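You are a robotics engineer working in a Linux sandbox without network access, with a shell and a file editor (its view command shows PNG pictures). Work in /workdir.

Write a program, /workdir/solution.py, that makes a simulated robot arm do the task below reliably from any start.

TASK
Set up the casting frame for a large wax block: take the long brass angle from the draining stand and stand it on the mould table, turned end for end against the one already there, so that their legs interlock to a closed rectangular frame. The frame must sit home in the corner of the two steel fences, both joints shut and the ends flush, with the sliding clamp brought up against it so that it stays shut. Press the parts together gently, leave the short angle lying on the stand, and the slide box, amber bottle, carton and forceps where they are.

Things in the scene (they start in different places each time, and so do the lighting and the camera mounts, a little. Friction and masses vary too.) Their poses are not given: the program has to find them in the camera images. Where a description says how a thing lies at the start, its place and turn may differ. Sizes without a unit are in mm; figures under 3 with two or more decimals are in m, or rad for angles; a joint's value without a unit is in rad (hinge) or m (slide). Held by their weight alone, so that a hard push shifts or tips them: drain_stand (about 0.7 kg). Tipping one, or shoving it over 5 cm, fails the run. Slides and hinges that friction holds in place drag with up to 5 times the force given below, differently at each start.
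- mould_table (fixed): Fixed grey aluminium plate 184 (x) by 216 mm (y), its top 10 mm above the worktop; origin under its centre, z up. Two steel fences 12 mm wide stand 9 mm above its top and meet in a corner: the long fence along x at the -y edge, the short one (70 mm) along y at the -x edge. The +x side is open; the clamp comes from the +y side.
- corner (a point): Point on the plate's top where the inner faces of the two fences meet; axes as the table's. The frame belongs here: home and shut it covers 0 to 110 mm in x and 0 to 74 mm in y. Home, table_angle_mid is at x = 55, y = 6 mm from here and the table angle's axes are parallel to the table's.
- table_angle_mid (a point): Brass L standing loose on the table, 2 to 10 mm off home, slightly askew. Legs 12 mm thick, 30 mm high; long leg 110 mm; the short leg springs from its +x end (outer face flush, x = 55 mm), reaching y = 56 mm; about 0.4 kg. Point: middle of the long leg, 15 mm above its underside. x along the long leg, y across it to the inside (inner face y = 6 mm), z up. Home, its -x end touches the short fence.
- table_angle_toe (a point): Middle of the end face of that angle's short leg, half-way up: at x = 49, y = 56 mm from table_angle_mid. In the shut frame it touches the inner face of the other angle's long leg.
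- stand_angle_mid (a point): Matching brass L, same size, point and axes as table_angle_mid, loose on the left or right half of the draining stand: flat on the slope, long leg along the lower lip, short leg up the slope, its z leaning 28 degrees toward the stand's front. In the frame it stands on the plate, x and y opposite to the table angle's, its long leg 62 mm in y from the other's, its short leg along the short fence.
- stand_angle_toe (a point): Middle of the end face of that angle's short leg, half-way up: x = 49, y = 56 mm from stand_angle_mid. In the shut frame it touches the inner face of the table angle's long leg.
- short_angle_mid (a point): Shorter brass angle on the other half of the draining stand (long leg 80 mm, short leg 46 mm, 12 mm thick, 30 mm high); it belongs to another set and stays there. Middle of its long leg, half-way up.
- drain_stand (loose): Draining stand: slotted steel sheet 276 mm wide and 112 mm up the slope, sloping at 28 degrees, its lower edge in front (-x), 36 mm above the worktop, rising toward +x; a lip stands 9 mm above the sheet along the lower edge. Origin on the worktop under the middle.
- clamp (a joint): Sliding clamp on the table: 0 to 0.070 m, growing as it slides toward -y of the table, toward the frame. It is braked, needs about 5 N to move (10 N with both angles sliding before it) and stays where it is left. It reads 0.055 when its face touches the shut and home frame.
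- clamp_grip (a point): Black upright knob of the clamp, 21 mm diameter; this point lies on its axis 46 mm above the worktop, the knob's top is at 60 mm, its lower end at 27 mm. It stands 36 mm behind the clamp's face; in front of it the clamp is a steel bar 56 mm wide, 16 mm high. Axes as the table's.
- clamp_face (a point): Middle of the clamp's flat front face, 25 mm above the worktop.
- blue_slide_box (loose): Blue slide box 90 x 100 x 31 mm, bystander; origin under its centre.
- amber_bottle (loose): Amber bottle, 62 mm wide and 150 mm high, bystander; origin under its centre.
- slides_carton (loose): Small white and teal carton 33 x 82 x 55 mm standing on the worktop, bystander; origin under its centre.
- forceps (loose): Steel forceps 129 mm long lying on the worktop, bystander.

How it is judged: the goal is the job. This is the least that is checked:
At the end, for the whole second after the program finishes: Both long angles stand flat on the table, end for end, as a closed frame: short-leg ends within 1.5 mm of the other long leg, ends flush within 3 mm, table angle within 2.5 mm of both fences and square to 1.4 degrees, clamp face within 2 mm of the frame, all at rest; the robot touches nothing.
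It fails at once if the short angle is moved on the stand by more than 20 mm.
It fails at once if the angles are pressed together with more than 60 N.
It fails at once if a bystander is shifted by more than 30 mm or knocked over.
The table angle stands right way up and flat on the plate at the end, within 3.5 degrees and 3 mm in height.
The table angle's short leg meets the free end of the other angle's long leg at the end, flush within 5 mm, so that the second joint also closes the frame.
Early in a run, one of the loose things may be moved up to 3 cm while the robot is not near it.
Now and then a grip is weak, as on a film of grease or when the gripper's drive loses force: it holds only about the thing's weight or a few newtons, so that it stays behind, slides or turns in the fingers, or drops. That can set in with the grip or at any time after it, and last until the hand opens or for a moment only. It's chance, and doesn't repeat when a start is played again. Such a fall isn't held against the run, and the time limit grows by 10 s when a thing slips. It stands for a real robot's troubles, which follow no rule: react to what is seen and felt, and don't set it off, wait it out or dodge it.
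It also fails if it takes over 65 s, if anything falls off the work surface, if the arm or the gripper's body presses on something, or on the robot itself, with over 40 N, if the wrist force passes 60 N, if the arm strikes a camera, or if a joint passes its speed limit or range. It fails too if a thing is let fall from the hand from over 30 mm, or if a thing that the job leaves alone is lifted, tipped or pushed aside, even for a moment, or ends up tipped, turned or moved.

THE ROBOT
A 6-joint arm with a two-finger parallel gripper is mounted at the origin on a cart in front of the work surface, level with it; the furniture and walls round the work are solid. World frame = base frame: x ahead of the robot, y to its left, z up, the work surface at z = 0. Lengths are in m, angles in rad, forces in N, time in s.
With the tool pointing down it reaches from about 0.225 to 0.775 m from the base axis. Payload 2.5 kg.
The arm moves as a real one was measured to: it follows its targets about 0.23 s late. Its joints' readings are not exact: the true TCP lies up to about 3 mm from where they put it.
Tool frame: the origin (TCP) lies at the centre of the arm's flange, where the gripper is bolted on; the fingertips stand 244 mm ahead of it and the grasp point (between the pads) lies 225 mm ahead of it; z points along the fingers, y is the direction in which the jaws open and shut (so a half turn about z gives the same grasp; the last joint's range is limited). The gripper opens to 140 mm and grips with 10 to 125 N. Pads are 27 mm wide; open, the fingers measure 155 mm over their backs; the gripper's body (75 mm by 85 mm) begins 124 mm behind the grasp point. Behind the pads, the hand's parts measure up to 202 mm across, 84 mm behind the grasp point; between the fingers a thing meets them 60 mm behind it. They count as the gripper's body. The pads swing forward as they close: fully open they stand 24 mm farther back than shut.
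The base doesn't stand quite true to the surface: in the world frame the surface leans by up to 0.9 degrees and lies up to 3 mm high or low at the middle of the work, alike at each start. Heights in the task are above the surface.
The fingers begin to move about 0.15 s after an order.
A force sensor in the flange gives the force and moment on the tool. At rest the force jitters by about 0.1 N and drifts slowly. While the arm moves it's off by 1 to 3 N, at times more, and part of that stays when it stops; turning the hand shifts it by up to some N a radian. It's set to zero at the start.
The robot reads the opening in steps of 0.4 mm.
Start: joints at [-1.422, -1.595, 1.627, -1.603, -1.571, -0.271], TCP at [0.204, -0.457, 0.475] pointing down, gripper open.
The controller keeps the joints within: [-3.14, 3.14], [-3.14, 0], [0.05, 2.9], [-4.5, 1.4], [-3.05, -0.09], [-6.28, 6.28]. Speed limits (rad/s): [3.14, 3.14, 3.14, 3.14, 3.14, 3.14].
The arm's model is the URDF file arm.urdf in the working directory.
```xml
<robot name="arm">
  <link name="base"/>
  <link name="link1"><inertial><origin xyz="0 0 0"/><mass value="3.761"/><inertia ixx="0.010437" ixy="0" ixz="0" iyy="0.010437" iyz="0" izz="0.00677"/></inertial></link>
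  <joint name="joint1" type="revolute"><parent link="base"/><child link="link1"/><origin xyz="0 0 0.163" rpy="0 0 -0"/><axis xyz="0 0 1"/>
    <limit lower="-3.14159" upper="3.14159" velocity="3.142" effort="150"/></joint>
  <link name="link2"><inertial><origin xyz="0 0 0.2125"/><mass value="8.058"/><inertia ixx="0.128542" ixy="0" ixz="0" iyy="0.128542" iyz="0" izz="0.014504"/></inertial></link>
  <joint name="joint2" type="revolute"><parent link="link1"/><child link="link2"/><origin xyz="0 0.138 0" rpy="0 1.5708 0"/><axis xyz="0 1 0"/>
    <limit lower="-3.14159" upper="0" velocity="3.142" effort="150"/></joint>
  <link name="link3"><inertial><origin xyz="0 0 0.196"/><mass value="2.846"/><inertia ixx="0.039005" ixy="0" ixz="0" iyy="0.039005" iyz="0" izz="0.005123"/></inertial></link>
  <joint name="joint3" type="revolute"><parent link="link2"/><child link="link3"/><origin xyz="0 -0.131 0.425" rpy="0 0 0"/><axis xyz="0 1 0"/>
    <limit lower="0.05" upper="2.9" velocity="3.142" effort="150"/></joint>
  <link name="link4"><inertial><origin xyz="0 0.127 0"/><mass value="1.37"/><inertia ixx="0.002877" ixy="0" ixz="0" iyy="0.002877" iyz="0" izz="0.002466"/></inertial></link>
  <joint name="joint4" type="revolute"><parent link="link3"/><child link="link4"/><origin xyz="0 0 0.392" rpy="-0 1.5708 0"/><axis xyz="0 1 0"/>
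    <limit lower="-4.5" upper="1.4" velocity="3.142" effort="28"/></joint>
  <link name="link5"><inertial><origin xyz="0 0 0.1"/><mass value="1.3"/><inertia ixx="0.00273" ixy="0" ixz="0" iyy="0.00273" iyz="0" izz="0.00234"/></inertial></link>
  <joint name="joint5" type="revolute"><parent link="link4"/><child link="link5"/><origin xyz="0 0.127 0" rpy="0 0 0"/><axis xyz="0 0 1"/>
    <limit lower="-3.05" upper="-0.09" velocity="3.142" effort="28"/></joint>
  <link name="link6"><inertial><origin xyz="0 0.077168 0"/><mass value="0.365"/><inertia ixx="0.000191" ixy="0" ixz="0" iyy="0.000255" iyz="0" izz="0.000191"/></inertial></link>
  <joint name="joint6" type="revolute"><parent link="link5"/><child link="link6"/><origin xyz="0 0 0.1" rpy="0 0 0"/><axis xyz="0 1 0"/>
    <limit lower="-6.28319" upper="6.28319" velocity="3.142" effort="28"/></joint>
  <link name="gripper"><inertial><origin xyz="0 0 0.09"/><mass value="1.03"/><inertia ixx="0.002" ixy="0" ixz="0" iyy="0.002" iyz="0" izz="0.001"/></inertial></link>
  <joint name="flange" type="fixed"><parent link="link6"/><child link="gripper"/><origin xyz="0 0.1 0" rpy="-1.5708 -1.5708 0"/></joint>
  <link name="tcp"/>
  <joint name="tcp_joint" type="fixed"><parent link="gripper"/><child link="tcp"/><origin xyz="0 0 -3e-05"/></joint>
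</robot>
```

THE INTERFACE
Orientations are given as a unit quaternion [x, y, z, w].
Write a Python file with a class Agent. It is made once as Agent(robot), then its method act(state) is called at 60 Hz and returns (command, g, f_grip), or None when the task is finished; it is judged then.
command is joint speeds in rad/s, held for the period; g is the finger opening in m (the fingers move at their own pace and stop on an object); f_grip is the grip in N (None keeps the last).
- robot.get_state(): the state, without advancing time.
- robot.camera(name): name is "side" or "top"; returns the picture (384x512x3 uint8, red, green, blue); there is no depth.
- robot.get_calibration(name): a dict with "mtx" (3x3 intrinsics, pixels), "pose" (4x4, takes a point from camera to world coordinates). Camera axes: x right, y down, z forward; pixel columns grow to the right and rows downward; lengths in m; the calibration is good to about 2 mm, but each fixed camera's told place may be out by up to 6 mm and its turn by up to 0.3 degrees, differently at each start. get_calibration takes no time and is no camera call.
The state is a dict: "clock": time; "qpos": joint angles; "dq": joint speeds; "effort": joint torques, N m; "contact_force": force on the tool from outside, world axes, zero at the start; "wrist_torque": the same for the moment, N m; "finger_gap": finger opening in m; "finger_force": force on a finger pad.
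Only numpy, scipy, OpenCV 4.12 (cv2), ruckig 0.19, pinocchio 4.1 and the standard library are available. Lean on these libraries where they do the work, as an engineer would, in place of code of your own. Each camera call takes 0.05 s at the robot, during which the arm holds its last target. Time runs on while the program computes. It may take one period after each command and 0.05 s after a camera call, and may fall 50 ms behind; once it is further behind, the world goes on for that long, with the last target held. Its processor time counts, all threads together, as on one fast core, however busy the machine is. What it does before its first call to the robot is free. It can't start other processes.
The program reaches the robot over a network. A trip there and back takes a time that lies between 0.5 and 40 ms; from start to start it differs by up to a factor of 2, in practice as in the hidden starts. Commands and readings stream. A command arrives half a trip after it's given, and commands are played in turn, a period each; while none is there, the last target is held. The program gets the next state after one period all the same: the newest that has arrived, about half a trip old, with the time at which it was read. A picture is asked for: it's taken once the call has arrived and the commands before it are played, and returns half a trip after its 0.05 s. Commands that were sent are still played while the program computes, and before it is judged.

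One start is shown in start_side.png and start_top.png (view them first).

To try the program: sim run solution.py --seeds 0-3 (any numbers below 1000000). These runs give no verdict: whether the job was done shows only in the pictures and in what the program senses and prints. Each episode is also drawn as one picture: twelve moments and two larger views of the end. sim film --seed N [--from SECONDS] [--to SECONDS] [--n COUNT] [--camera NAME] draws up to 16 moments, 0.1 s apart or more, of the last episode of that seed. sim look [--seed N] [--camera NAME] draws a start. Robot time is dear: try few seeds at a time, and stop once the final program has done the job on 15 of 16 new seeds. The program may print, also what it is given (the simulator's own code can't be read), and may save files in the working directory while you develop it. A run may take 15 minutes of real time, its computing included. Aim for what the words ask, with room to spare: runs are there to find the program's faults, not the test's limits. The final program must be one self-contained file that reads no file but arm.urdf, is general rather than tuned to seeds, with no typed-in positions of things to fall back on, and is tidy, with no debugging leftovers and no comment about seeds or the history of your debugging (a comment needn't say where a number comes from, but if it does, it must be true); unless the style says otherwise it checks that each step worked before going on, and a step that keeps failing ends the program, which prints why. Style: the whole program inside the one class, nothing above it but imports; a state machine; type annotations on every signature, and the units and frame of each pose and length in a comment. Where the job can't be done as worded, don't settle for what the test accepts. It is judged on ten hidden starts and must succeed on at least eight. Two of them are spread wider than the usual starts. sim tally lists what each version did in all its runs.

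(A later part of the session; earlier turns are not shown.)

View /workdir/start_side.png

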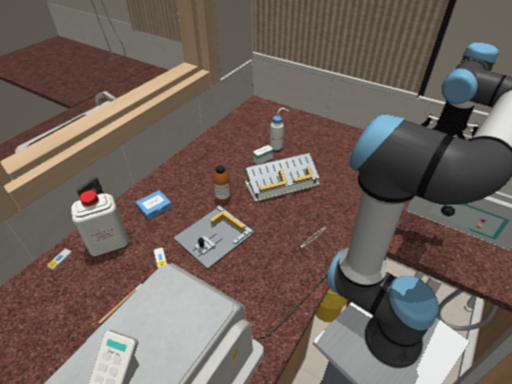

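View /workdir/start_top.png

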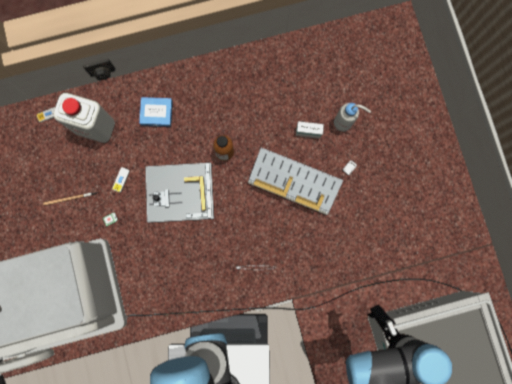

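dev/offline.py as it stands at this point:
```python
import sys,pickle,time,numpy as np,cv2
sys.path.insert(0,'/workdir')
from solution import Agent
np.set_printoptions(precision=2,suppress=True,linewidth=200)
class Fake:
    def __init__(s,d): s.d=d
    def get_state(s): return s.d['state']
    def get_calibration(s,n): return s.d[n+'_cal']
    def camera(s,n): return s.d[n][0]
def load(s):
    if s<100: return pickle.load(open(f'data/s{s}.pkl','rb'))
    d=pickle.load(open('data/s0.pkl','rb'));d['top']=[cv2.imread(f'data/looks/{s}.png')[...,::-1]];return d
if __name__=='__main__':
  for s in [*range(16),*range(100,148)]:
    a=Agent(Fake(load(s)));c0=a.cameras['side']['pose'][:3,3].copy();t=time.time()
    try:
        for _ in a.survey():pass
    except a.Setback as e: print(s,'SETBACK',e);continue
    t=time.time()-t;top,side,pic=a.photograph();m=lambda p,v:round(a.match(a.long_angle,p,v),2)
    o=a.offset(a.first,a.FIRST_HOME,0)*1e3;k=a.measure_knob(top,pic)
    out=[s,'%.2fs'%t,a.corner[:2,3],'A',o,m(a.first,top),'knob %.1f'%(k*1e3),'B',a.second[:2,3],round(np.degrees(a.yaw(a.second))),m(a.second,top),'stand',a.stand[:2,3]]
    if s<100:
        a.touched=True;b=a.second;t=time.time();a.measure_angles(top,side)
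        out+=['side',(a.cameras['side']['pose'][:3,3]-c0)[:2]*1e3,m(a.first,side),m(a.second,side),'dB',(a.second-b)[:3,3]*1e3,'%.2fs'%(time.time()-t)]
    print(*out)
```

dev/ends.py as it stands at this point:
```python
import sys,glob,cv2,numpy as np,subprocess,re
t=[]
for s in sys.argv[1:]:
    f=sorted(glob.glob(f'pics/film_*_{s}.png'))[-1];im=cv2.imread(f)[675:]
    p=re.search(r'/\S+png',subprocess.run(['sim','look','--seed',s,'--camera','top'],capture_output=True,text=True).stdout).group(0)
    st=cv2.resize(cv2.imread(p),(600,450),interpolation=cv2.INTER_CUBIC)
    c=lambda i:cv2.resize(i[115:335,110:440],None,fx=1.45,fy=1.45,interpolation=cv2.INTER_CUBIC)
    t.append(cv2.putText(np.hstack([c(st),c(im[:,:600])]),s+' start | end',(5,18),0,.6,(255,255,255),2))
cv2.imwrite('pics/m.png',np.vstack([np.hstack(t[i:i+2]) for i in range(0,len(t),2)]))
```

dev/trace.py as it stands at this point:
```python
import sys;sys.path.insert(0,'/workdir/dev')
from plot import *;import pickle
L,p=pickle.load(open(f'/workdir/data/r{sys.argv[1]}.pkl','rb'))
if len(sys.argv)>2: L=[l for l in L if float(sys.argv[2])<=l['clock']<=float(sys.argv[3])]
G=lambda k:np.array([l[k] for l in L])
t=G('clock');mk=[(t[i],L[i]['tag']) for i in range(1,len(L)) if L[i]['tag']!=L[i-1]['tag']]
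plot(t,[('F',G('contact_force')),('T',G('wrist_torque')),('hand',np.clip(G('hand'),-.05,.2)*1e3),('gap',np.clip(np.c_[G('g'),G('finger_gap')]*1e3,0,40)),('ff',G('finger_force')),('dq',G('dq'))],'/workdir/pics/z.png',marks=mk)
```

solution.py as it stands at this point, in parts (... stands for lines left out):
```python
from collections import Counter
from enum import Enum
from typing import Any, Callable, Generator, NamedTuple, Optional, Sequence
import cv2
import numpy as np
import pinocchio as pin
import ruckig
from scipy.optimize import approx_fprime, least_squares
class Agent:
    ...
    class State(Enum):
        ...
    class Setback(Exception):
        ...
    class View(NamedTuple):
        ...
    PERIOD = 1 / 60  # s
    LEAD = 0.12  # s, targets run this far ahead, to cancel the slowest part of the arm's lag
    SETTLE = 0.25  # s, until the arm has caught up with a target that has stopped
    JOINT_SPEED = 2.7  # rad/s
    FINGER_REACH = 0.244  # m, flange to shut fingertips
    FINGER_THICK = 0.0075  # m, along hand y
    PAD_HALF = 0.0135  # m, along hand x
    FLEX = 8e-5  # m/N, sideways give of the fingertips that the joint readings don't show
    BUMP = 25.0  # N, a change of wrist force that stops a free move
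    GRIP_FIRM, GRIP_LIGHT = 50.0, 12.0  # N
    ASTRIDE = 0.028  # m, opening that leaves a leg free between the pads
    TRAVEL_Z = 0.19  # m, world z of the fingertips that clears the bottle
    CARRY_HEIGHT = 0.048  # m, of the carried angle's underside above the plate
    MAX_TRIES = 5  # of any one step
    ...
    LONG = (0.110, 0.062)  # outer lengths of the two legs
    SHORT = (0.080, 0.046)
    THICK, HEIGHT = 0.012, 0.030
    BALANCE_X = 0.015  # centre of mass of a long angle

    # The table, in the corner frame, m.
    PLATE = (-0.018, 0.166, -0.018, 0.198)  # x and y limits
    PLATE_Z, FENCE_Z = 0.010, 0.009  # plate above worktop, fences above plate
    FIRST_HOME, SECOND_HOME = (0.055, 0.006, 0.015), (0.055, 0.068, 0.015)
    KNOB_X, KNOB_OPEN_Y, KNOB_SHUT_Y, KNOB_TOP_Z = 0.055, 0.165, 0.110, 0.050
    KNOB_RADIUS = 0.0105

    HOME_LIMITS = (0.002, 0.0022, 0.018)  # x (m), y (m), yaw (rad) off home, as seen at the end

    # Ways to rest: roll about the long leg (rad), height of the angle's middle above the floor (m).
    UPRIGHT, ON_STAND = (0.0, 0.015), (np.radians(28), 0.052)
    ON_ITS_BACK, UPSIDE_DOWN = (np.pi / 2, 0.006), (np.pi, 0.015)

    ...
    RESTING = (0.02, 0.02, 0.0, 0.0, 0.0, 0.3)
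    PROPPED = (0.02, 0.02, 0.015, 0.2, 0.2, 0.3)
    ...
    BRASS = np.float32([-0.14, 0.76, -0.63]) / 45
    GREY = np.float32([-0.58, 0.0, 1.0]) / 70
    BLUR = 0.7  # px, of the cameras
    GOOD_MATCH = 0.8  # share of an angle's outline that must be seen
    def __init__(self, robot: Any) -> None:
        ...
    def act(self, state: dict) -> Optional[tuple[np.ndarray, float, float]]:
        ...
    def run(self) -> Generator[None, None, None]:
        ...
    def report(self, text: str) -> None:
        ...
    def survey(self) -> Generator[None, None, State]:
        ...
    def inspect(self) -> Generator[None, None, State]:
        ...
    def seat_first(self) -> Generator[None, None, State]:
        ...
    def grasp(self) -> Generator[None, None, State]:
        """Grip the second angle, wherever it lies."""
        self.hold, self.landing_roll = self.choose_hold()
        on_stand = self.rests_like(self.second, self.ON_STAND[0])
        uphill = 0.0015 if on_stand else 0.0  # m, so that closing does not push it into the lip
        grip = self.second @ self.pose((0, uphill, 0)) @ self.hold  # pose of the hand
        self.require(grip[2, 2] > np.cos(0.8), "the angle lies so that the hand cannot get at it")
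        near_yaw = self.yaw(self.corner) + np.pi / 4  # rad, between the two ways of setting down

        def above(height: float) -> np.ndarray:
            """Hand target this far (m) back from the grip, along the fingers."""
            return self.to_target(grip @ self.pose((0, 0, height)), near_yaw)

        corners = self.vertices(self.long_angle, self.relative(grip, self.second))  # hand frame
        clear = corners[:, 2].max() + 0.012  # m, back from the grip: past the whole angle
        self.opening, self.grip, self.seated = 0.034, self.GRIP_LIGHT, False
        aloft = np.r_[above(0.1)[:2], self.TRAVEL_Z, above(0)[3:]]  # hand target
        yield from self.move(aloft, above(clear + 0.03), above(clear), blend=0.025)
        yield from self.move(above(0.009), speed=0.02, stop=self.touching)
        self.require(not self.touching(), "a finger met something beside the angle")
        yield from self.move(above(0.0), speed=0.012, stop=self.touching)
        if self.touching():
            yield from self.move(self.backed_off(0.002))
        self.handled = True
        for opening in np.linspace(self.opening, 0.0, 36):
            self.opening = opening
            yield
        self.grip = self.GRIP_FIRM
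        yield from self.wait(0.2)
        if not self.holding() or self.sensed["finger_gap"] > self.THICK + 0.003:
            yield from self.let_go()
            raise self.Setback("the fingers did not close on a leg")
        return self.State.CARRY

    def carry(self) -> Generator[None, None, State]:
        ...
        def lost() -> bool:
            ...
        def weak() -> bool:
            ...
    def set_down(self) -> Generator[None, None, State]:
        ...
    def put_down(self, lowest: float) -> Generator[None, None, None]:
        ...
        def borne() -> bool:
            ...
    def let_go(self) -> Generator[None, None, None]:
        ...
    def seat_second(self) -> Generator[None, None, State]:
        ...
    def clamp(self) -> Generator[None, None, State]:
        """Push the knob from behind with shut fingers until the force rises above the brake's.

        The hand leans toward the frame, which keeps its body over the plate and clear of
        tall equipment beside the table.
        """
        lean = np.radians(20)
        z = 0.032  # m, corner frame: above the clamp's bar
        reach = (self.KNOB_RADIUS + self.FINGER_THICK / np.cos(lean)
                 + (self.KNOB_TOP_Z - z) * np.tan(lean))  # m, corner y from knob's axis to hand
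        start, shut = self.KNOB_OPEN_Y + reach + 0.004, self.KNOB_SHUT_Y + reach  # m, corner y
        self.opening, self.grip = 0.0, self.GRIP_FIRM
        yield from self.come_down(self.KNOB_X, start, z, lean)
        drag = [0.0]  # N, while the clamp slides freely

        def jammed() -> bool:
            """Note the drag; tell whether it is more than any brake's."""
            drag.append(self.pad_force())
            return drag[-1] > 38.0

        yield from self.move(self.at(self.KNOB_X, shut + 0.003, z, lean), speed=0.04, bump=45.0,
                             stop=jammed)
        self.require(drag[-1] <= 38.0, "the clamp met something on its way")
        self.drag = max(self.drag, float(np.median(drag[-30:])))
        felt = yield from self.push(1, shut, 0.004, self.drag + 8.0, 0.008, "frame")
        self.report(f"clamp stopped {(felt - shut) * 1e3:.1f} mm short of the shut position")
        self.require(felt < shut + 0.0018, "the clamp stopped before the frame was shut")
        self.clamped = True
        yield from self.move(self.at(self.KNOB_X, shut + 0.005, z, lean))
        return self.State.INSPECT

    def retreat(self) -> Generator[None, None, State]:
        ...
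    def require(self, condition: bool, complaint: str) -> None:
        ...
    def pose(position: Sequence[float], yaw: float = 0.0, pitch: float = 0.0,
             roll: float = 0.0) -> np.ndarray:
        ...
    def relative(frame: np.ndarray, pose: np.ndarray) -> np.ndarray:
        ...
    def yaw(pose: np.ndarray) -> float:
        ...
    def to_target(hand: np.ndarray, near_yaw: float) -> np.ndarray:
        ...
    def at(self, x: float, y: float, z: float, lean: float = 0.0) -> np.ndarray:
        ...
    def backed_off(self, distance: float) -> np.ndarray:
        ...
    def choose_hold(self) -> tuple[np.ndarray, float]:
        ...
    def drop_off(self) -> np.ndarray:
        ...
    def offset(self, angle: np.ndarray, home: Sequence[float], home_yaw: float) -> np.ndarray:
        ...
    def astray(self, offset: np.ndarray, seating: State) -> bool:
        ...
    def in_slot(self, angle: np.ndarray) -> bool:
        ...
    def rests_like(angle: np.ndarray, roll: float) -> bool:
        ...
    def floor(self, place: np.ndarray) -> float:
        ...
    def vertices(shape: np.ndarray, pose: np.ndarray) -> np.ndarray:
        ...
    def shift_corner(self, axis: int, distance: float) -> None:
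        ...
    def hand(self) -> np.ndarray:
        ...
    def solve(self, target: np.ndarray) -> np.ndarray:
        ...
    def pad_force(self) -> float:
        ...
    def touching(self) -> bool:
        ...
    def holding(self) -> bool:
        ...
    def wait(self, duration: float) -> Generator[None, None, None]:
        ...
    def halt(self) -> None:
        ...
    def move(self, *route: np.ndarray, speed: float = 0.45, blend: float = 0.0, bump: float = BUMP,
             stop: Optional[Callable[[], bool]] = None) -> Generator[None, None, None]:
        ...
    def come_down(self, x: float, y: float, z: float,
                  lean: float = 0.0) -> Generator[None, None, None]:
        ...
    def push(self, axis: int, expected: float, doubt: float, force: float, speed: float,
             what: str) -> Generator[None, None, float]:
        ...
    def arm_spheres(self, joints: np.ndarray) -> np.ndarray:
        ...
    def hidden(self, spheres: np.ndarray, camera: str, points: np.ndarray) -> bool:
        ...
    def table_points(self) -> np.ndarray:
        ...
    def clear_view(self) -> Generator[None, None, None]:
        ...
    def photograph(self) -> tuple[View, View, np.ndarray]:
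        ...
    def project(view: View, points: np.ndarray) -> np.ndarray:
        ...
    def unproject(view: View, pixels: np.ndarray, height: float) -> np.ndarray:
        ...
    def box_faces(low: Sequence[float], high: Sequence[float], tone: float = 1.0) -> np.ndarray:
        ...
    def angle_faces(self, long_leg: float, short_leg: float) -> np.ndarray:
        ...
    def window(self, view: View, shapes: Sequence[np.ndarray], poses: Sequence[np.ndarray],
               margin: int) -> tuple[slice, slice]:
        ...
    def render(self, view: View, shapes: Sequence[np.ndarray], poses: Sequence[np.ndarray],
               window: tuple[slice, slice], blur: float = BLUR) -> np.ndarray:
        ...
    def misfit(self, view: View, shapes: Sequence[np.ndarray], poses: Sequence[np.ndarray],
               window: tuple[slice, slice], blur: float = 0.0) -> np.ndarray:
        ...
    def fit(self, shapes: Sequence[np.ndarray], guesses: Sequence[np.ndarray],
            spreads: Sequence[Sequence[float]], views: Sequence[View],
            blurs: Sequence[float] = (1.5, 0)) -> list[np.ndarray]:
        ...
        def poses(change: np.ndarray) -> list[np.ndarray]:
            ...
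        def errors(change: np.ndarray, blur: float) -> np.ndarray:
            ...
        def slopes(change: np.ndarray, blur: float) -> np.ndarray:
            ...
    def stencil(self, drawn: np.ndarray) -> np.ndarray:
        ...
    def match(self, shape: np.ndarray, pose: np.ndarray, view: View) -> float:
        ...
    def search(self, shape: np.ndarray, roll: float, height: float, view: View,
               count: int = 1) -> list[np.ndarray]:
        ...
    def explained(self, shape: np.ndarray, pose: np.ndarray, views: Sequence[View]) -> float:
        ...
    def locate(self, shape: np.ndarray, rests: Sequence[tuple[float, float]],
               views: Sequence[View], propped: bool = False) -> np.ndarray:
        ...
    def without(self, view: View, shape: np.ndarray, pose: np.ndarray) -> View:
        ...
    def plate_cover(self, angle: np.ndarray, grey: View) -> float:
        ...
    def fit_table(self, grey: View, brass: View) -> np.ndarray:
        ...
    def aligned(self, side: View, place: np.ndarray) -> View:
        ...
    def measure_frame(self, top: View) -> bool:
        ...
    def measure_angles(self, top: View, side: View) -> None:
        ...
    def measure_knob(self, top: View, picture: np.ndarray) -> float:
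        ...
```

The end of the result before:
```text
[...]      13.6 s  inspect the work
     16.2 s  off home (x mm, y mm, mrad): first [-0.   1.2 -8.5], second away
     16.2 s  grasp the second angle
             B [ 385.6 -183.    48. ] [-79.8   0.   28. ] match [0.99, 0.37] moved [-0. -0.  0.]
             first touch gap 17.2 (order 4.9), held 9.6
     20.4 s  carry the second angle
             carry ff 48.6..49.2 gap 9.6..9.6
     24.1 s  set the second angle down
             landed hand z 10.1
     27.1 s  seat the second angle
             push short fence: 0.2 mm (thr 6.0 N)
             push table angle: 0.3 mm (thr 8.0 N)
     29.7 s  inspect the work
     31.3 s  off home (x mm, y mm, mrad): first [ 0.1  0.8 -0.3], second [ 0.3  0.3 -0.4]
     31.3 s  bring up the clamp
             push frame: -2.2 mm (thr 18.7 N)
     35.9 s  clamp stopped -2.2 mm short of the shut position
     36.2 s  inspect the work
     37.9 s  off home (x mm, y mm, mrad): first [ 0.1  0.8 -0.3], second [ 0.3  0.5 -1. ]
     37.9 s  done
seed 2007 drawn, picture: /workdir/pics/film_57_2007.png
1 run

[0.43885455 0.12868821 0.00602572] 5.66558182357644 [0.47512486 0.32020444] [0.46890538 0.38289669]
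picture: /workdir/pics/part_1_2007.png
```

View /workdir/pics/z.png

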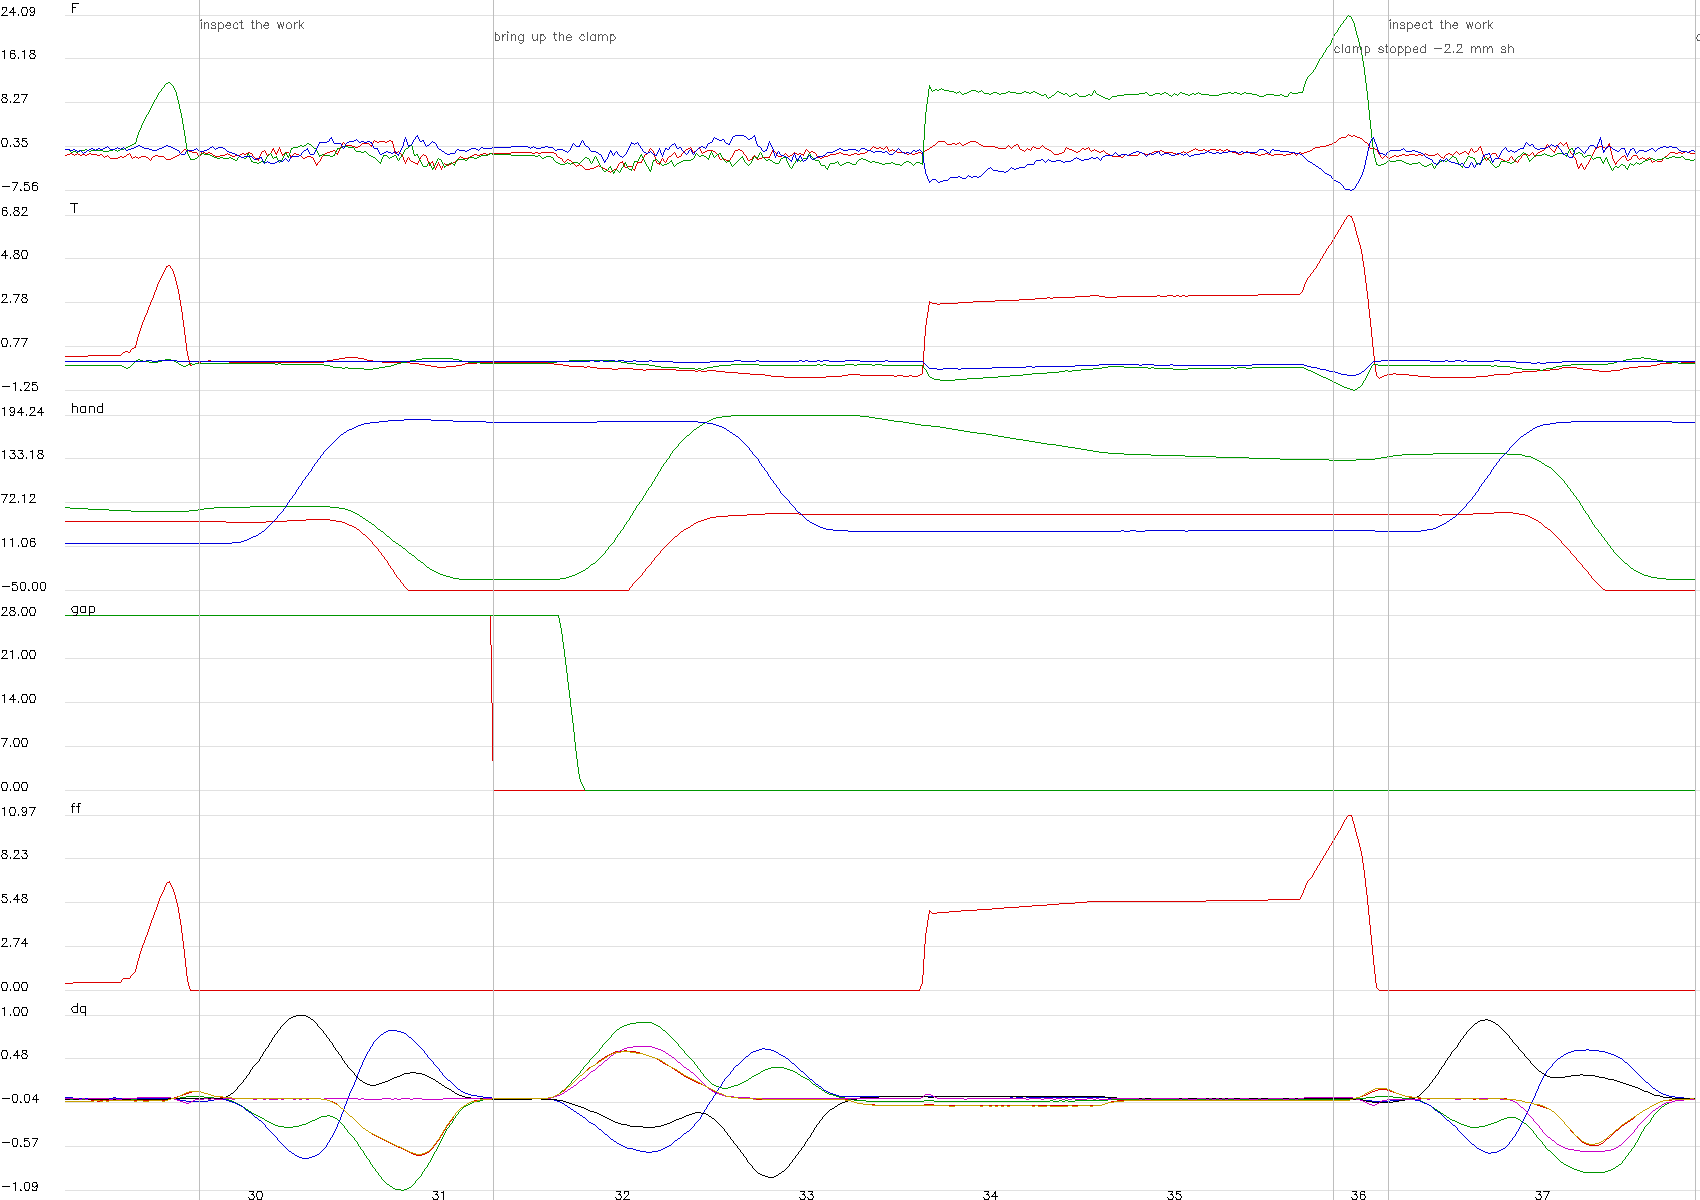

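```bash
cd /workdir; python - <<'E'
s=open('solution.py').read()
def rep(a,b,n=1):
    global s
    assert s.count(a)==n,(a,s.count(a))
    s=s.replace(a,b)
rep("    KNOB_X, KNOB_OPEN_Y, KNOB_SHUT_Y, KNOB_TOP_Z = 0.055, 0.165, 0.110, 0.050\n    KNOB_RADIUS = 0.0105\n","    KNOB_X, KNOB_OPEN_Y, KNOB_SHUT_Y = 0.055, 0.165, 0.110\n    KNOB_RADIUS, KNOB_CROWN_Z = 0.0105, 0.041  # its top is taken as a ball centred at this z\n")
rep('''(self.KNOB_RADIUS + self.FINGER_THICK / np.cos(lean)
                 + (self.KNOB_TOP_Z - z)''','''((self.KNOB_RADIUS + self.FINGER_THICK) / np.cos(lean)
                 + (self.KNOB_CROWN_Z - z)''')
rep('''        uphill = 0.0015 if on_stand else 0.0  # m, so that closing does not push it into the lip
        grip = self.second @ self.pose((0, uphill, 0)) @ self.hold''','''        spare = 0.0015 if on_stand else 0.0  # m, angle y and z: away from the stand's lip
        grip = self.second @ self.pose((0, spare, spare)) @ self.hold''')
rep('f"clamp stopped {(felt - shut) * 1e3:.1f} mm short of the shut position"','f"clamp stopped {(felt - shut) * 1e3:+.1f} mm from the shut position"')
open('solution.py','w').write(s)
E
cat > dev/clear.py <<'E'
import sys;sys.path.insert(0,'/workdir/dev')
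from offline import *
rng=np.random.default_rng(1);d=load(0)
obst={'microtome':(np.float32([[.482,.371],[.212,.29],[.05,.83],[.32,.91]]),.27),'bath':(np.float32([[.24,-.46],[.35,-.84],[0,-.94],[-.11,-.56]]),.22)}
def dist(P,poly,h):
    e=np.roll(poly,-1,0)-poly;n=np.c_[e[:,1],-e[:,0]]/np.linalg.norm(e,axis=1)[:,None]
    if ((poly.mean(0)-poly[0])@n[0])>0:n=-n
    return np.maximum(((P[:,None,:2]-poly)*n).sum(2).max(1),P[:,2]-h)
prof=[(0,7.5,13.5),(65,12,13.5),(89,30,18),(143,50,38),(170,63,38),(205,45,40),(244,40,40)]
H=np.array([(sx*t,sy*w,z) for z,w,t in prof for sx in(-1,1) for sy in(-1,1)])/1e3
class K(Agent):
    def report(s,t):pass
    def holding(s):return True
res={}
for n in range(500):
    a=K(Fake(d));U=rng.uniform
    ty=U(-.45,.45);tc=np.array([U(.46,.68),U(.1,.35)]);sy=U(-.8,.55);sc=np.array([U(.39,.65),U(-.37,-.12)])
    a.corner=a.pose((*tc,.01),ty)@a.pose((-.074,-.09,0))
    pl=np.array([(a.corner@[x,y,0,1])[:3] for x in np.linspace(-.018,.166,6) for y in np.linspace(-.018,.198,6)])
    if np.linalg.norm(tc-sc)<.29 or dist(pl,*obst['microtome']).min()<.015: continue
    a.first=a.corner@a.pose(a.FIRST_HOME);a.stand=a.pose((*sc,0),sy)
    a.second=a.stand@a.pose((0,rng.choice([-.075,.075]),.052),-np.pi/2,roll=np.radians(28))
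    def drive(g,name):
        a.machine=g;k=0
        while a.act(dict(a.sensed,qpos=a.joints.copy(),finger_gap=.009 if a.opening==0 else .03,finger_force=50*(a.opening==0))):
            k+=1
            if k%4: continue
            T=a.hand();P=(H+np.sign(H)*[0,a.opening/2,0])@T[:3,:3].T+T[:3,3];S=a.arm_spheres(a.joints)[40:75]
            for o,(p,h) in obst.items():
                c=min(dist(P,p,h).min(),(dist(S,p,h)-S[:,3]).min());res.setdefault((name,o),{});r=res[name,o];r[n]=min(r.get(n,9),c)
    drive(a.clear_view(),'view1');drive(a.come_down(.07,.045,.012),'A');a.touched=True;drive(a.move(a.at(.0135,.025,.005)),'A');drive(a.move(a.at(.14,.013,.005)),'A')
    drive(a.clear_view(),'view2');drive(a.grasp(),'grasp');drive(a.carry(),'carry');a.opening=.028;drive(a.move(a.at(.0255,.075,.015)),'B');a.second=a.corner@a.pose(a.SECOND_HOME,np.pi);drive(a.clear_view(),'view3');a.opening=0;drive(a.come_down(.055,.1915,.032,np.radians(20)),'clamp');drive(a.move(a.at(.055,.137,.032,np.radians(20))),'clamp');drive(a.clear_view(),'view4')
for k,r in res.items(): v=np.array(list(r.values()))*1e3;print(k,len(v),'min %.0f  p2 %.0f  n<0: %d'%(v.min(),np.percentile(v,2),(v<0).sum()))
E
export OMP_NUM_THREADS=1; awk 'length>100{print FNR": "$0}' solution.py; python dev/clear.py
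```

```text
('view1', 'microtome') 364 min 53  p2 56  n<0: 0
('view1', 'bath') 364 min 1  p2 1  n<0: 0
('A', 'microtome') 364 min -0  p2 11  n<0: 1
('A', 'bath') 364 min 243  p2 253  n<0: 0
('view2', 'microtome') 364 min -0  p2 15  n<0: 1
('view2', 'bath') 364 min 15  p2 40  n<0: 0
('grasp', 'microtome') 364 min 19  p2 45  n<0: 0
('grasp', 'bath') 364 min -13  p2 15  n<0: 3
('carry', 'microtome') 364 min -4  p2 14  n<0: 1
('carry', 'bath') 364 min -11  p2 22  n<0: 4
('B', 'microtome') 364 min -21  p2 8  n<0: 6
('B', 'bath') 364 min 290  p2 308  n<0: 0
('view3', 'microtome') 364 min -18  p2 6  n<0: 6
('view3', 'bath') 364 min 243  p2 246  n<0: 0
('clamp', 'microtome') 364 min -23  p2 -12  n<0: 31
('clamp', 'bath') 364 min 252  p2 253  n<0: 0
('view4', 'microtome') 364 min -6  p2 8  n<0: 3
('view4', 'bath') 364 min 245  p2 252  n<0: 0
```

```bash
cd /workdir; export OMP_NUM_THREADS=1; python - <<'E'
s=open('dev/clear.py').read()
s=s.replace("r[n]=min(r.get(n,9),c)","info[name,o,n]=info.get((name,o,n)) if c>=r.get(n,9) else (round(c*1e3),tc,round(ty,2),(a.relative(a.corner,T)[:3,3]*1e3).round(),'hand' if dist(P,p,h).min()==c else 'wrist',round(dist(pl,p,h).min()*1e3));r[n]=min(r.get(n,9),c)").replace("res={}","res={};info={}")
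s+="\nfor k,v in info.items():\n    if v[0]<0 and k[0] in('clamp','B'):print(k[0],*v)\n"
open('dev/clear.py','w').write(s)
E
python dev/clear.py | tail -38
```

```text
('clamp', 'microtome') 364 min -23  p2 -12  n<0: 31
('clamp', 'bath') 364 min 252  p2 253  n<0: 0
('view4', 'microtome') 364 min -6  p2 8  n<0: 3
('view4', 'bath') 364 min 245  p2 252  n<0: 0
clamp -5 [0.6  0.31] -0.39 [ 20. 112. 180.] wrist 40
clamp -7 [0.59 0.3 ] -0.21 [ 15. 125. 180.] wrist 30
clamp -7 [0.64 0.34] 0.4 [-24. 138. 180.] wrist 39
B -2 [0.58 0.33] -0.12 [22. 75.  8.] wrist 15
clamp -18 [0.58 0.33] -0.12 [ 11. 117. 180.] wrist 15
clamp -1 [0.64 0.33] 0.35 [-24. 133. 180.] wrist 46
clamp -3 [0.59 0.3 ] -0.32 [ 20. 122. 180.] wrist 24
clamp -15 [0.59 0.32] -0.02 [ 17. 131. 180.] wrist 22
B -8 [0.6  0.35] 0.11 [22. 75.  8.] wrist 19
clamp -23 [0.6  0.35] 0.11 [ -8. 109. 180.] wrist 19
clamp -12 [0.62 0.34] -0.24 [ -4.  89. 180.] wrist 42
clamp -4 [0.6  0.31] 0.04 [ 15. 134. 180.] wrist 22
clamp -5 [0.6 0.3] 0.12 [ 34. 164. 180.] wrist 17
clamp -8 [0.63 0.34] -0.02 [-17. 101. 180.] wrist 55
B -2 [0.6  0.34] -0.05 [22. 75.  8.] wrist 26
clamp -10 [0.6  0.34] -0.05 [ 18. 121. 180.] wrist 26
clamp -12 [0.59 0.31] -0.03 [ 17. 131. 180.] wrist 16
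clamp -4 [0.49 0.23] 0.17 [ 55. 198. 180.] wrist 20
clamp -9 [0.6  0.32] 0.07 [ 14. 135. 180.] wrist 19
clamp -13 [0.51 0.25] 0.35 [ 57. 199. 180.] wrist 18
clamp -4 [0.64 0.34] 0.29 [-25. 127. 180.] wrist 50
B -21 [0.59 0.34] -0.41 [22. 75.  8.] wrist 23
clamp -15 [0.59 0.34] -0.41 [  3.  72. 180.] wrist 23
B -5 [0.6  0.33] -0.14 [22. 75.  8.] wrist 33
clamp -15 [0.6  0.33] -0.14 [-11.  93. 180.] wrist 33
clamp -4 [0.56 0.29] -0.4 [ 52. 176.  32.] wrist 21
clamp -5 [0.61 0.32] -0.11 [ 10. 128. 180.] wrist 36
clamp -3 [0.57 0.29] -0.26 [ 52. 177.  32.] wrist 18
clamp -6 [0.48 0.23] 0.26 [ 58. 200. 178.] wrist 25
clamp -7 [0.64 0.34] 0.01 [-19. 103. 180.] wrist 61
clamp -11 [0.6  0.32] 0.0 [ 16. 132. 180.] wrist 27
clamp -5 [0.59 0.28] -0.04 [ 32. 175. 180.] wrist 28
B -10 [0.6  0.34] -0.18 [22. 75.  8.] wrist 31
clamp -18 [0.6  0.34] -0.18 [ -8.  91. 180.] wrist 31
```

```bash
cd /workdir; export OMP_NUM_THREADS=1; sed -i 's/a.arm_spheres(a.joints)\[40:75\]/a.arm_spheres(a.joints).reshape(10,10,4)[:,2:8].reshape(-1,4)/' dev/clear.py; python dev/clear.py
```

```text
('view1', 'microtome') 364 min 54  p2 56  n<0: 0
('view1', 'bath') 364 min 8  p2 8  n<0: 0
('A', 'microtome') 364 min -0  p2 11  n<0: 1
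('A', 'bath') 364 min 232  p2 241  n<0: 0
('view2', 'microtome') 364 min -0  p2 15  n<0: 1
('view2', 'bath') 364 min 53  p2 64  n<0: 0
('grasp', 'microtome') 364 min 19  p2 45  n<0: 0
('grasp', 'bath') 364 min -8  p2 20  n<0: 2
('carry', 'microtome') 364 min 9  p2 26  n<0: 0
('carry', 'bath') 364 min -5  p2 24  n<0: 2
('B', 'microtome') 364 min -10  p2 12  n<0: 1
('B', 'bath') 364 min 273  p2 289  n<0: 0
('view3', 'microtome') 364 min -7  p2 14  n<0: 1
('view3', 'bath') 364 min 243  p2 252  n<0: 0
('clamp', 'microtome') 364 min 9  p2 16  n<0: 0
('clamp', 'bath') 364 min 242  p2 248  n<0: 0
('view4', 'microtome') 364 min 21  p2 38  n<0: 0
('view4', 'bath') 364 min 245  p2 247  n<0: 0
B -10 [0.59 0.34] -0.41 [22. 75.  8.] wrist 23
```

```bash
cd /workdir; md5sum solution.py; sim run solution.py --seeds 3000-3007 | tee data/final3.log | grep -vE "  (find the|inspect the|seat the|carry the|set the|bring up|printed|grasp the)|drawn|second away"; python dev/ends.py $(seq 3000 3007)
```

View /workdir/pics/m.png

```text
293b65ae875a9e48c76f481677a66f59  solution.py
seed 3000: ran (53.76 s, 1.54 s of it while the program computed)
  peaks (forces smoothed over 0.04 s; joint_speed as a share of its limit): {'wrist_N': 26.76, 'joint_speed': 0.6}
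     28.9 s  setback: the angle slipped out of the fingers
     28.9 s  back away
     45.9 s  off home (x mm, y mm, mrad): first [-1.5  0.9 -7.3], second [-0.9  0.2 -7.5]
     50.2 s  clamp stopped +0.6 mm from the shut position
     52.3 s  off home (x mm, y mm, mrad): first [-1.5  0.9 -7. ], second [-0.9  0.3 -8. ]
     52.3 s  done
seed 3001: ran (51.6 s, 1.37 s of it while the program computed)
  peaks (forces smoothed over 0.04 s; joint_speed as a share of its limit): {'wrist_N': 28.79, 'joint_speed': 0.63}
     23.5 s  setback: the hand bumped into something
     23.5 s  back away
     43.5 s  off home (x mm, y mm, mrad): first [-0.3  1.   1.2], second [0.2 0.3 0.1]
     48.0 s  clamp stopped +0.4 mm from the shut position
     50.1 s  off home (x mm, y mm, mrad): first [-0.2  1.   2.2], second [ 0.2  0.2 -0. ]
     50.1 s  done
seed 3002: ran (37.67 s, 0.69 s of it while the program computed)
  peaks (forces smoothed over 0.04 s; joint_speed as a share of its limit): {'wrist_N': 27.59, 'joint_speed': 0.62}
     29.9 s  off home (x mm, y mm, mrad): first [-0.3  1.1  1.1], second [0.  0.1 1.2]
     34.2 s  clamp stopped +0.4 mm from the shut position
     36.2 s  off home (x mm, y mm, mrad): first [-0.3  1.1  1.1], second [0.  0.1 1. ]
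     36.2 s  done
seed 3003: ran (36.79 s, 0.7 s of it while the program computed)
  peaks (forces smoothed over 0.04 s; joint_speed as a share of its limit): {'wrist_N': 22.13, 'joint_speed': 0.65}
     29.3 s  off home (x mm, y mm, mrad): first [0.3 1.2 4.6], second [0.7 0.5 3.5]
     33.4 s  clamp stopped +0.3 mm from the shut position
     35.3 s  off home (x mm, y mm, mrad): first [0.3 1.1 3.5], second [0.7 0.3 4.3]
     35.3 s  done
seed 3004: ran (36.93 s, 0.59 s of it while the program computed)
  peaks (forces smoothed over 0.04 s; joint_speed as a share of its limit): {'wrist_N': 25.49, 'joint_speed': 0.63}
     29.3 s  off home (x mm, y mm, mrad): first [-0.8  1.5 -1.3], second [ 0.1  0.7 -6.3]
     33.5 s  clamp stopped +0.6 mm from the shut position
     35.4 s  off home (x mm, y mm, mrad): first [-0.8  1.6 -2.1], second [ 0.   0.6 -6.2]
     35.4 s  done
seed 3005: ran (37.19 s, 0.71 s of it while the program computed)
  peaks (forces smoothed over 0.04 s; joint_speed as a share of its limit): {'wrist_N': 24.91, 'joint_speed': 0.57}
     29.4 s  off home (x mm, y mm, mrad): first [-0.8  1.  -2.9], second [-0.2  0.5 -0.8]
     33.7 s  clamp stopped +0.5 mm from the shut position
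     35.7 s  off home (x mm, y mm, mrad): first [-0.7  1.  -2.8], second [-0.2  0.5 -0.6]
     35.7 s  done
seed 3006: ran (37.47 s, 0.66 s of it while the program computed)
  peaks (forces smoothed over 0.04 s; joint_speed as a share of its limit): {'wrist_N': 27.27, 'joint_speed': 0.68}
     29.6 s  off home (x mm, y mm, mrad): first [-0.9  1.5 -3.4], second [ 0.4  0.8 -5.9]
     34.0 s  clamp stopped +0.4 mm from the shut position
     36.0 s  off home (x mm, y mm, mrad): first [-0.9  1.5 -3.5], second [ 0.4  0.6 -6.2]
     36.0 s  done
seed 3007: ran (38.01 s, 0.65 s of it while the program computed)
  peaks (forces smoothed over 0.04 s; joint_speed as a share of its limit): {'wrist_N': 27.54, 'joint_speed': 0.55}
     30.0 s  off home (x mm, y mm, mrad): first [0.1 0.9 4.5], second [0.2 0.5 0.5]
     34.3 s  clamp stopped +0.3 mm from the shut position
     34.5 s  setback: the hand bumped into something
     34.5 s  back away
     36.5 s  off home (x mm, y mm, mrad): first [0.1 0.9 3.4], second [0.2 0.4 0.1]
     36.5 s  done
8 run
```

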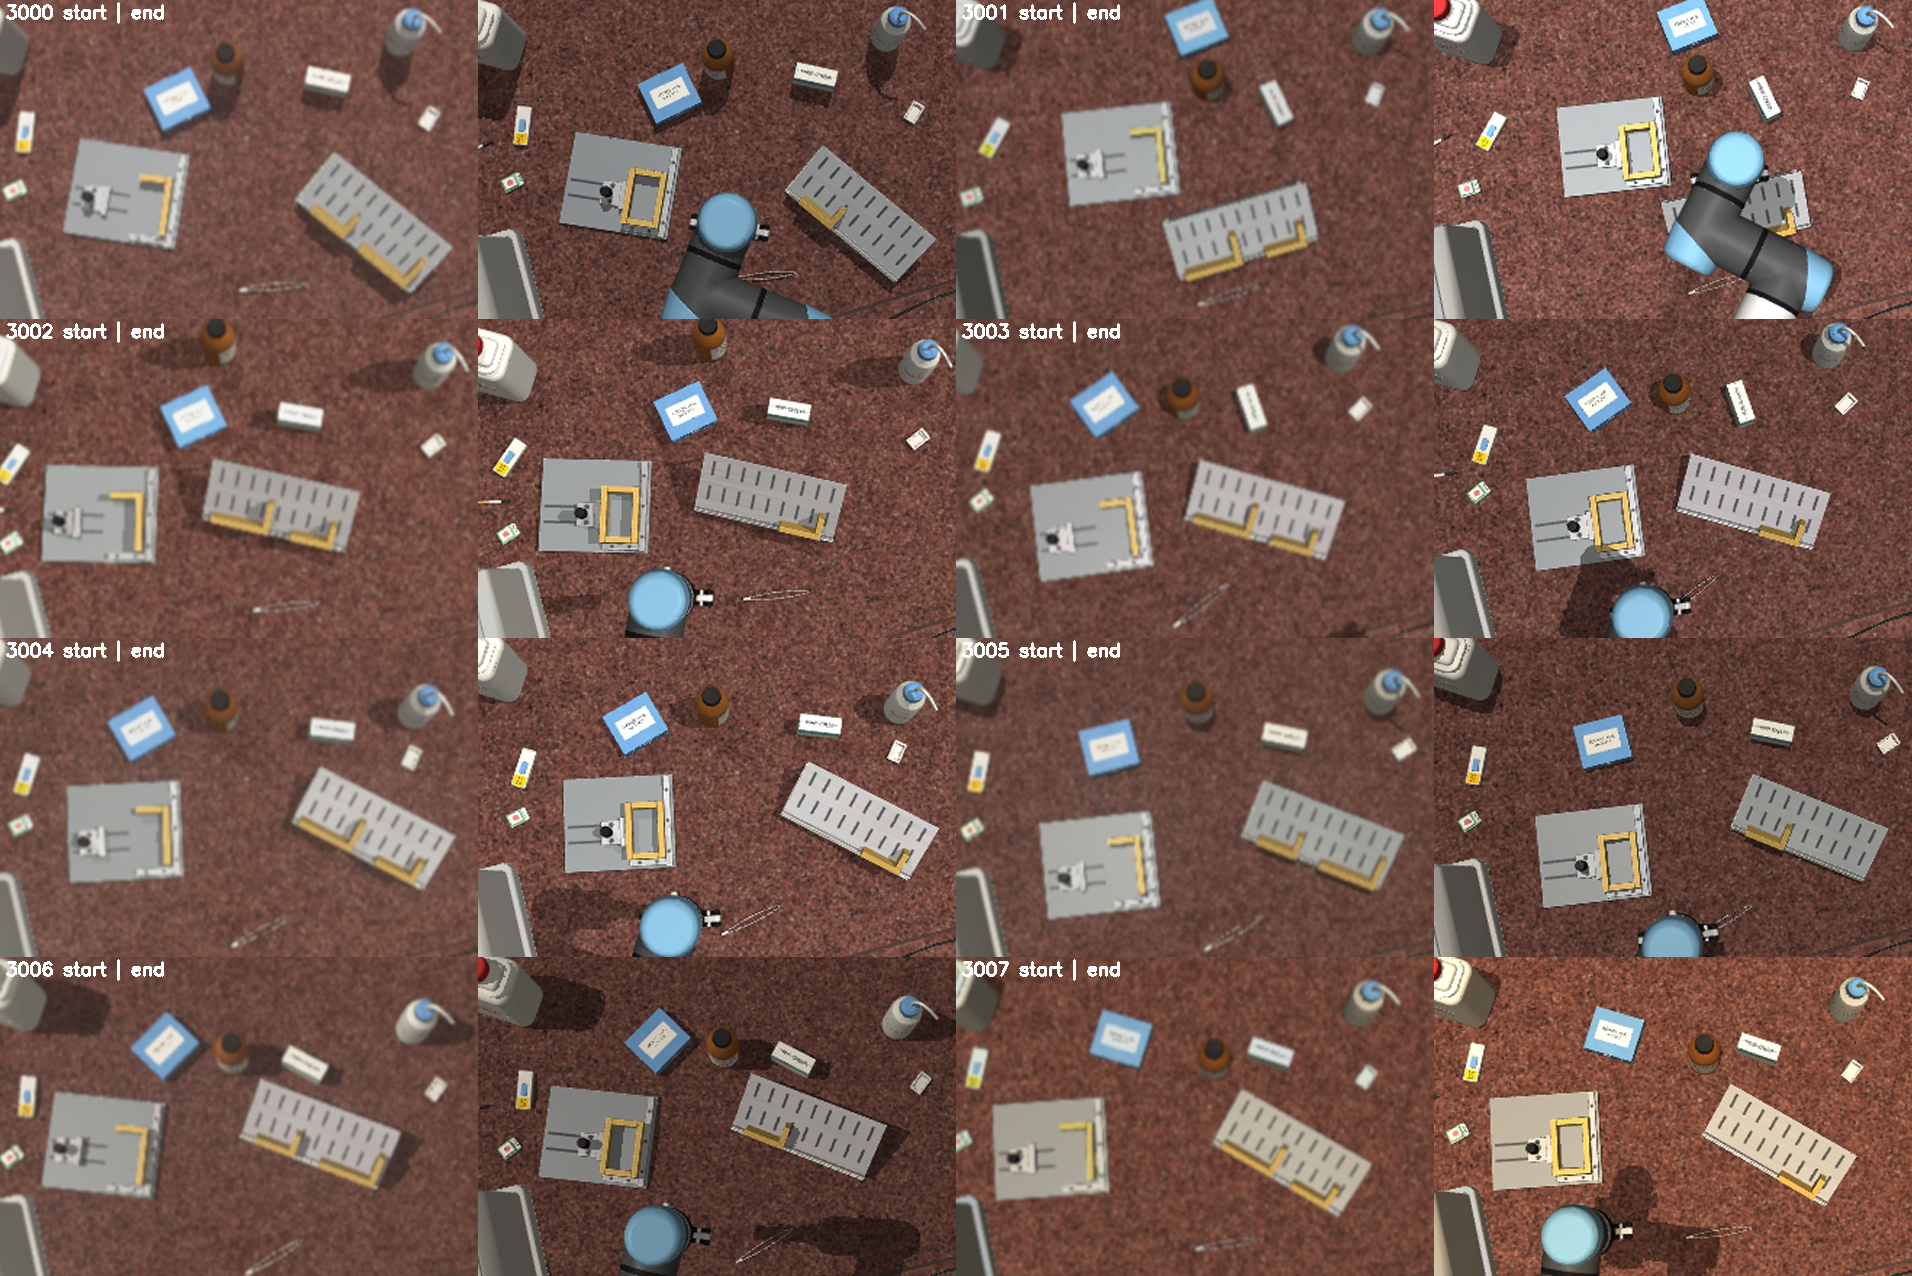

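```bash
cd /workdir; grep -A32 "seed 3000:" data/final3.log | head -30; grep -A22 "seed 3001:" data/final3.log; sim film --seed 3001 --from 21.5 --to 27 --n 12 --camera top
```

```text
seed 3000: ran (53.76 s, 1.54 s of it while the program computed)
  peaks (forces smoothed over 0.04 s; joint_speed as a share of its limit): {'wrist_N': 26.76, 'joint_speed': 0.6}
  printed:
      0.0 s  find the table and the angles
      0.0 s  inspect the work
      2.3 s  seat the table angle
     13.2 s  inspect the work
     15.6 s  off home (x mm, y mm, mrad): first [-1.4  0.8 -5.1], second away
     15.6 s  seat the table angle
     21.6 s  inspect the work
     24.0 s  off home (x mm, y mm, mrad): first [-1.5  0.8 -5.7], second away
     24.0 s  grasp the second angle
     28.2 s  carry the second angle
     28.9 s  setback: the angle slipped out of the fingers
     28.9 s  back away
     29.4 s  inspect the work
     31.0 s  off home (x mm, y mm, mrad): first [-1.6  0.8 -6.7], second away
     31.0 s  grasp the second angle
     35.9 s  carry the second angle
     38.7 s  set the second angle down
     41.6 s  seat the second angle
     44.2 s  inspect the work
     45.9 s  off home (x mm, y mm, mrad): first [-1.5  0.9 -7.3], second [-0.9  0.2 -7.5]
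     45.9 s  bring up the clamp
     50.2 s  clamp stopped +0.6 mm from the shut position
     50.5 s  inspect the work
     52.3 s  off home (x mm, y mm, mrad): first [-1.5  0.9 -7. ], second [-0.9  0.3 -8. ]
     52.3 s  done
seed 3001: ran (51.6 s, 1.37 s of it while the program computed)
  peaks (forces smoothed over 0.04 s; joint_speed as a share of its limit): {'wrist_N': 28.79, 'joint_speed': 0.63}
seed 3001: ran (51.6 s, 1.37 s of it while the program computed)
  peaks (forces smoothed over 0.04 s; joint_speed as a share of its limit): {'wrist_N': 28.79, 'joint_speed': 0.63}
  printed:
      0.0 s  find the table and the angles
      0.0 s  inspect the work
      2.5 s  seat the table angle
     13.0 s  inspect the work
     15.7 s  off home (x mm, y mm, mrad): first [-0.4  1.3 -6.1], second away
     15.7 s  grasp the second angle
     19.8 s  carry the second angle
     23.5 s  setback: the hand bumped into something
     23.5 s  back away
     26.7 s  inspect the work
     28.2 s  off home (x mm, y mm, mrad): first [-0.3  1.3 -4.6], second away
     28.2 s  grasp the second angle
     33.2 s  carry the second angle
     36.5 s  set the second angle down
     39.2 s  seat the second angle
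     41.8 s  inspect the work
     43.5 s  off home (x mm, y mm, mrad): first [-0.3  1.   1.2], second [0.2 0.3 0.1]
     43.5 s  bring up the clamp
     48.0 s  clamp stopped +0.4 mm from the shut position
     48.3 s  inspect the work
picture: /workdir/pics/part_2_3001.png
```

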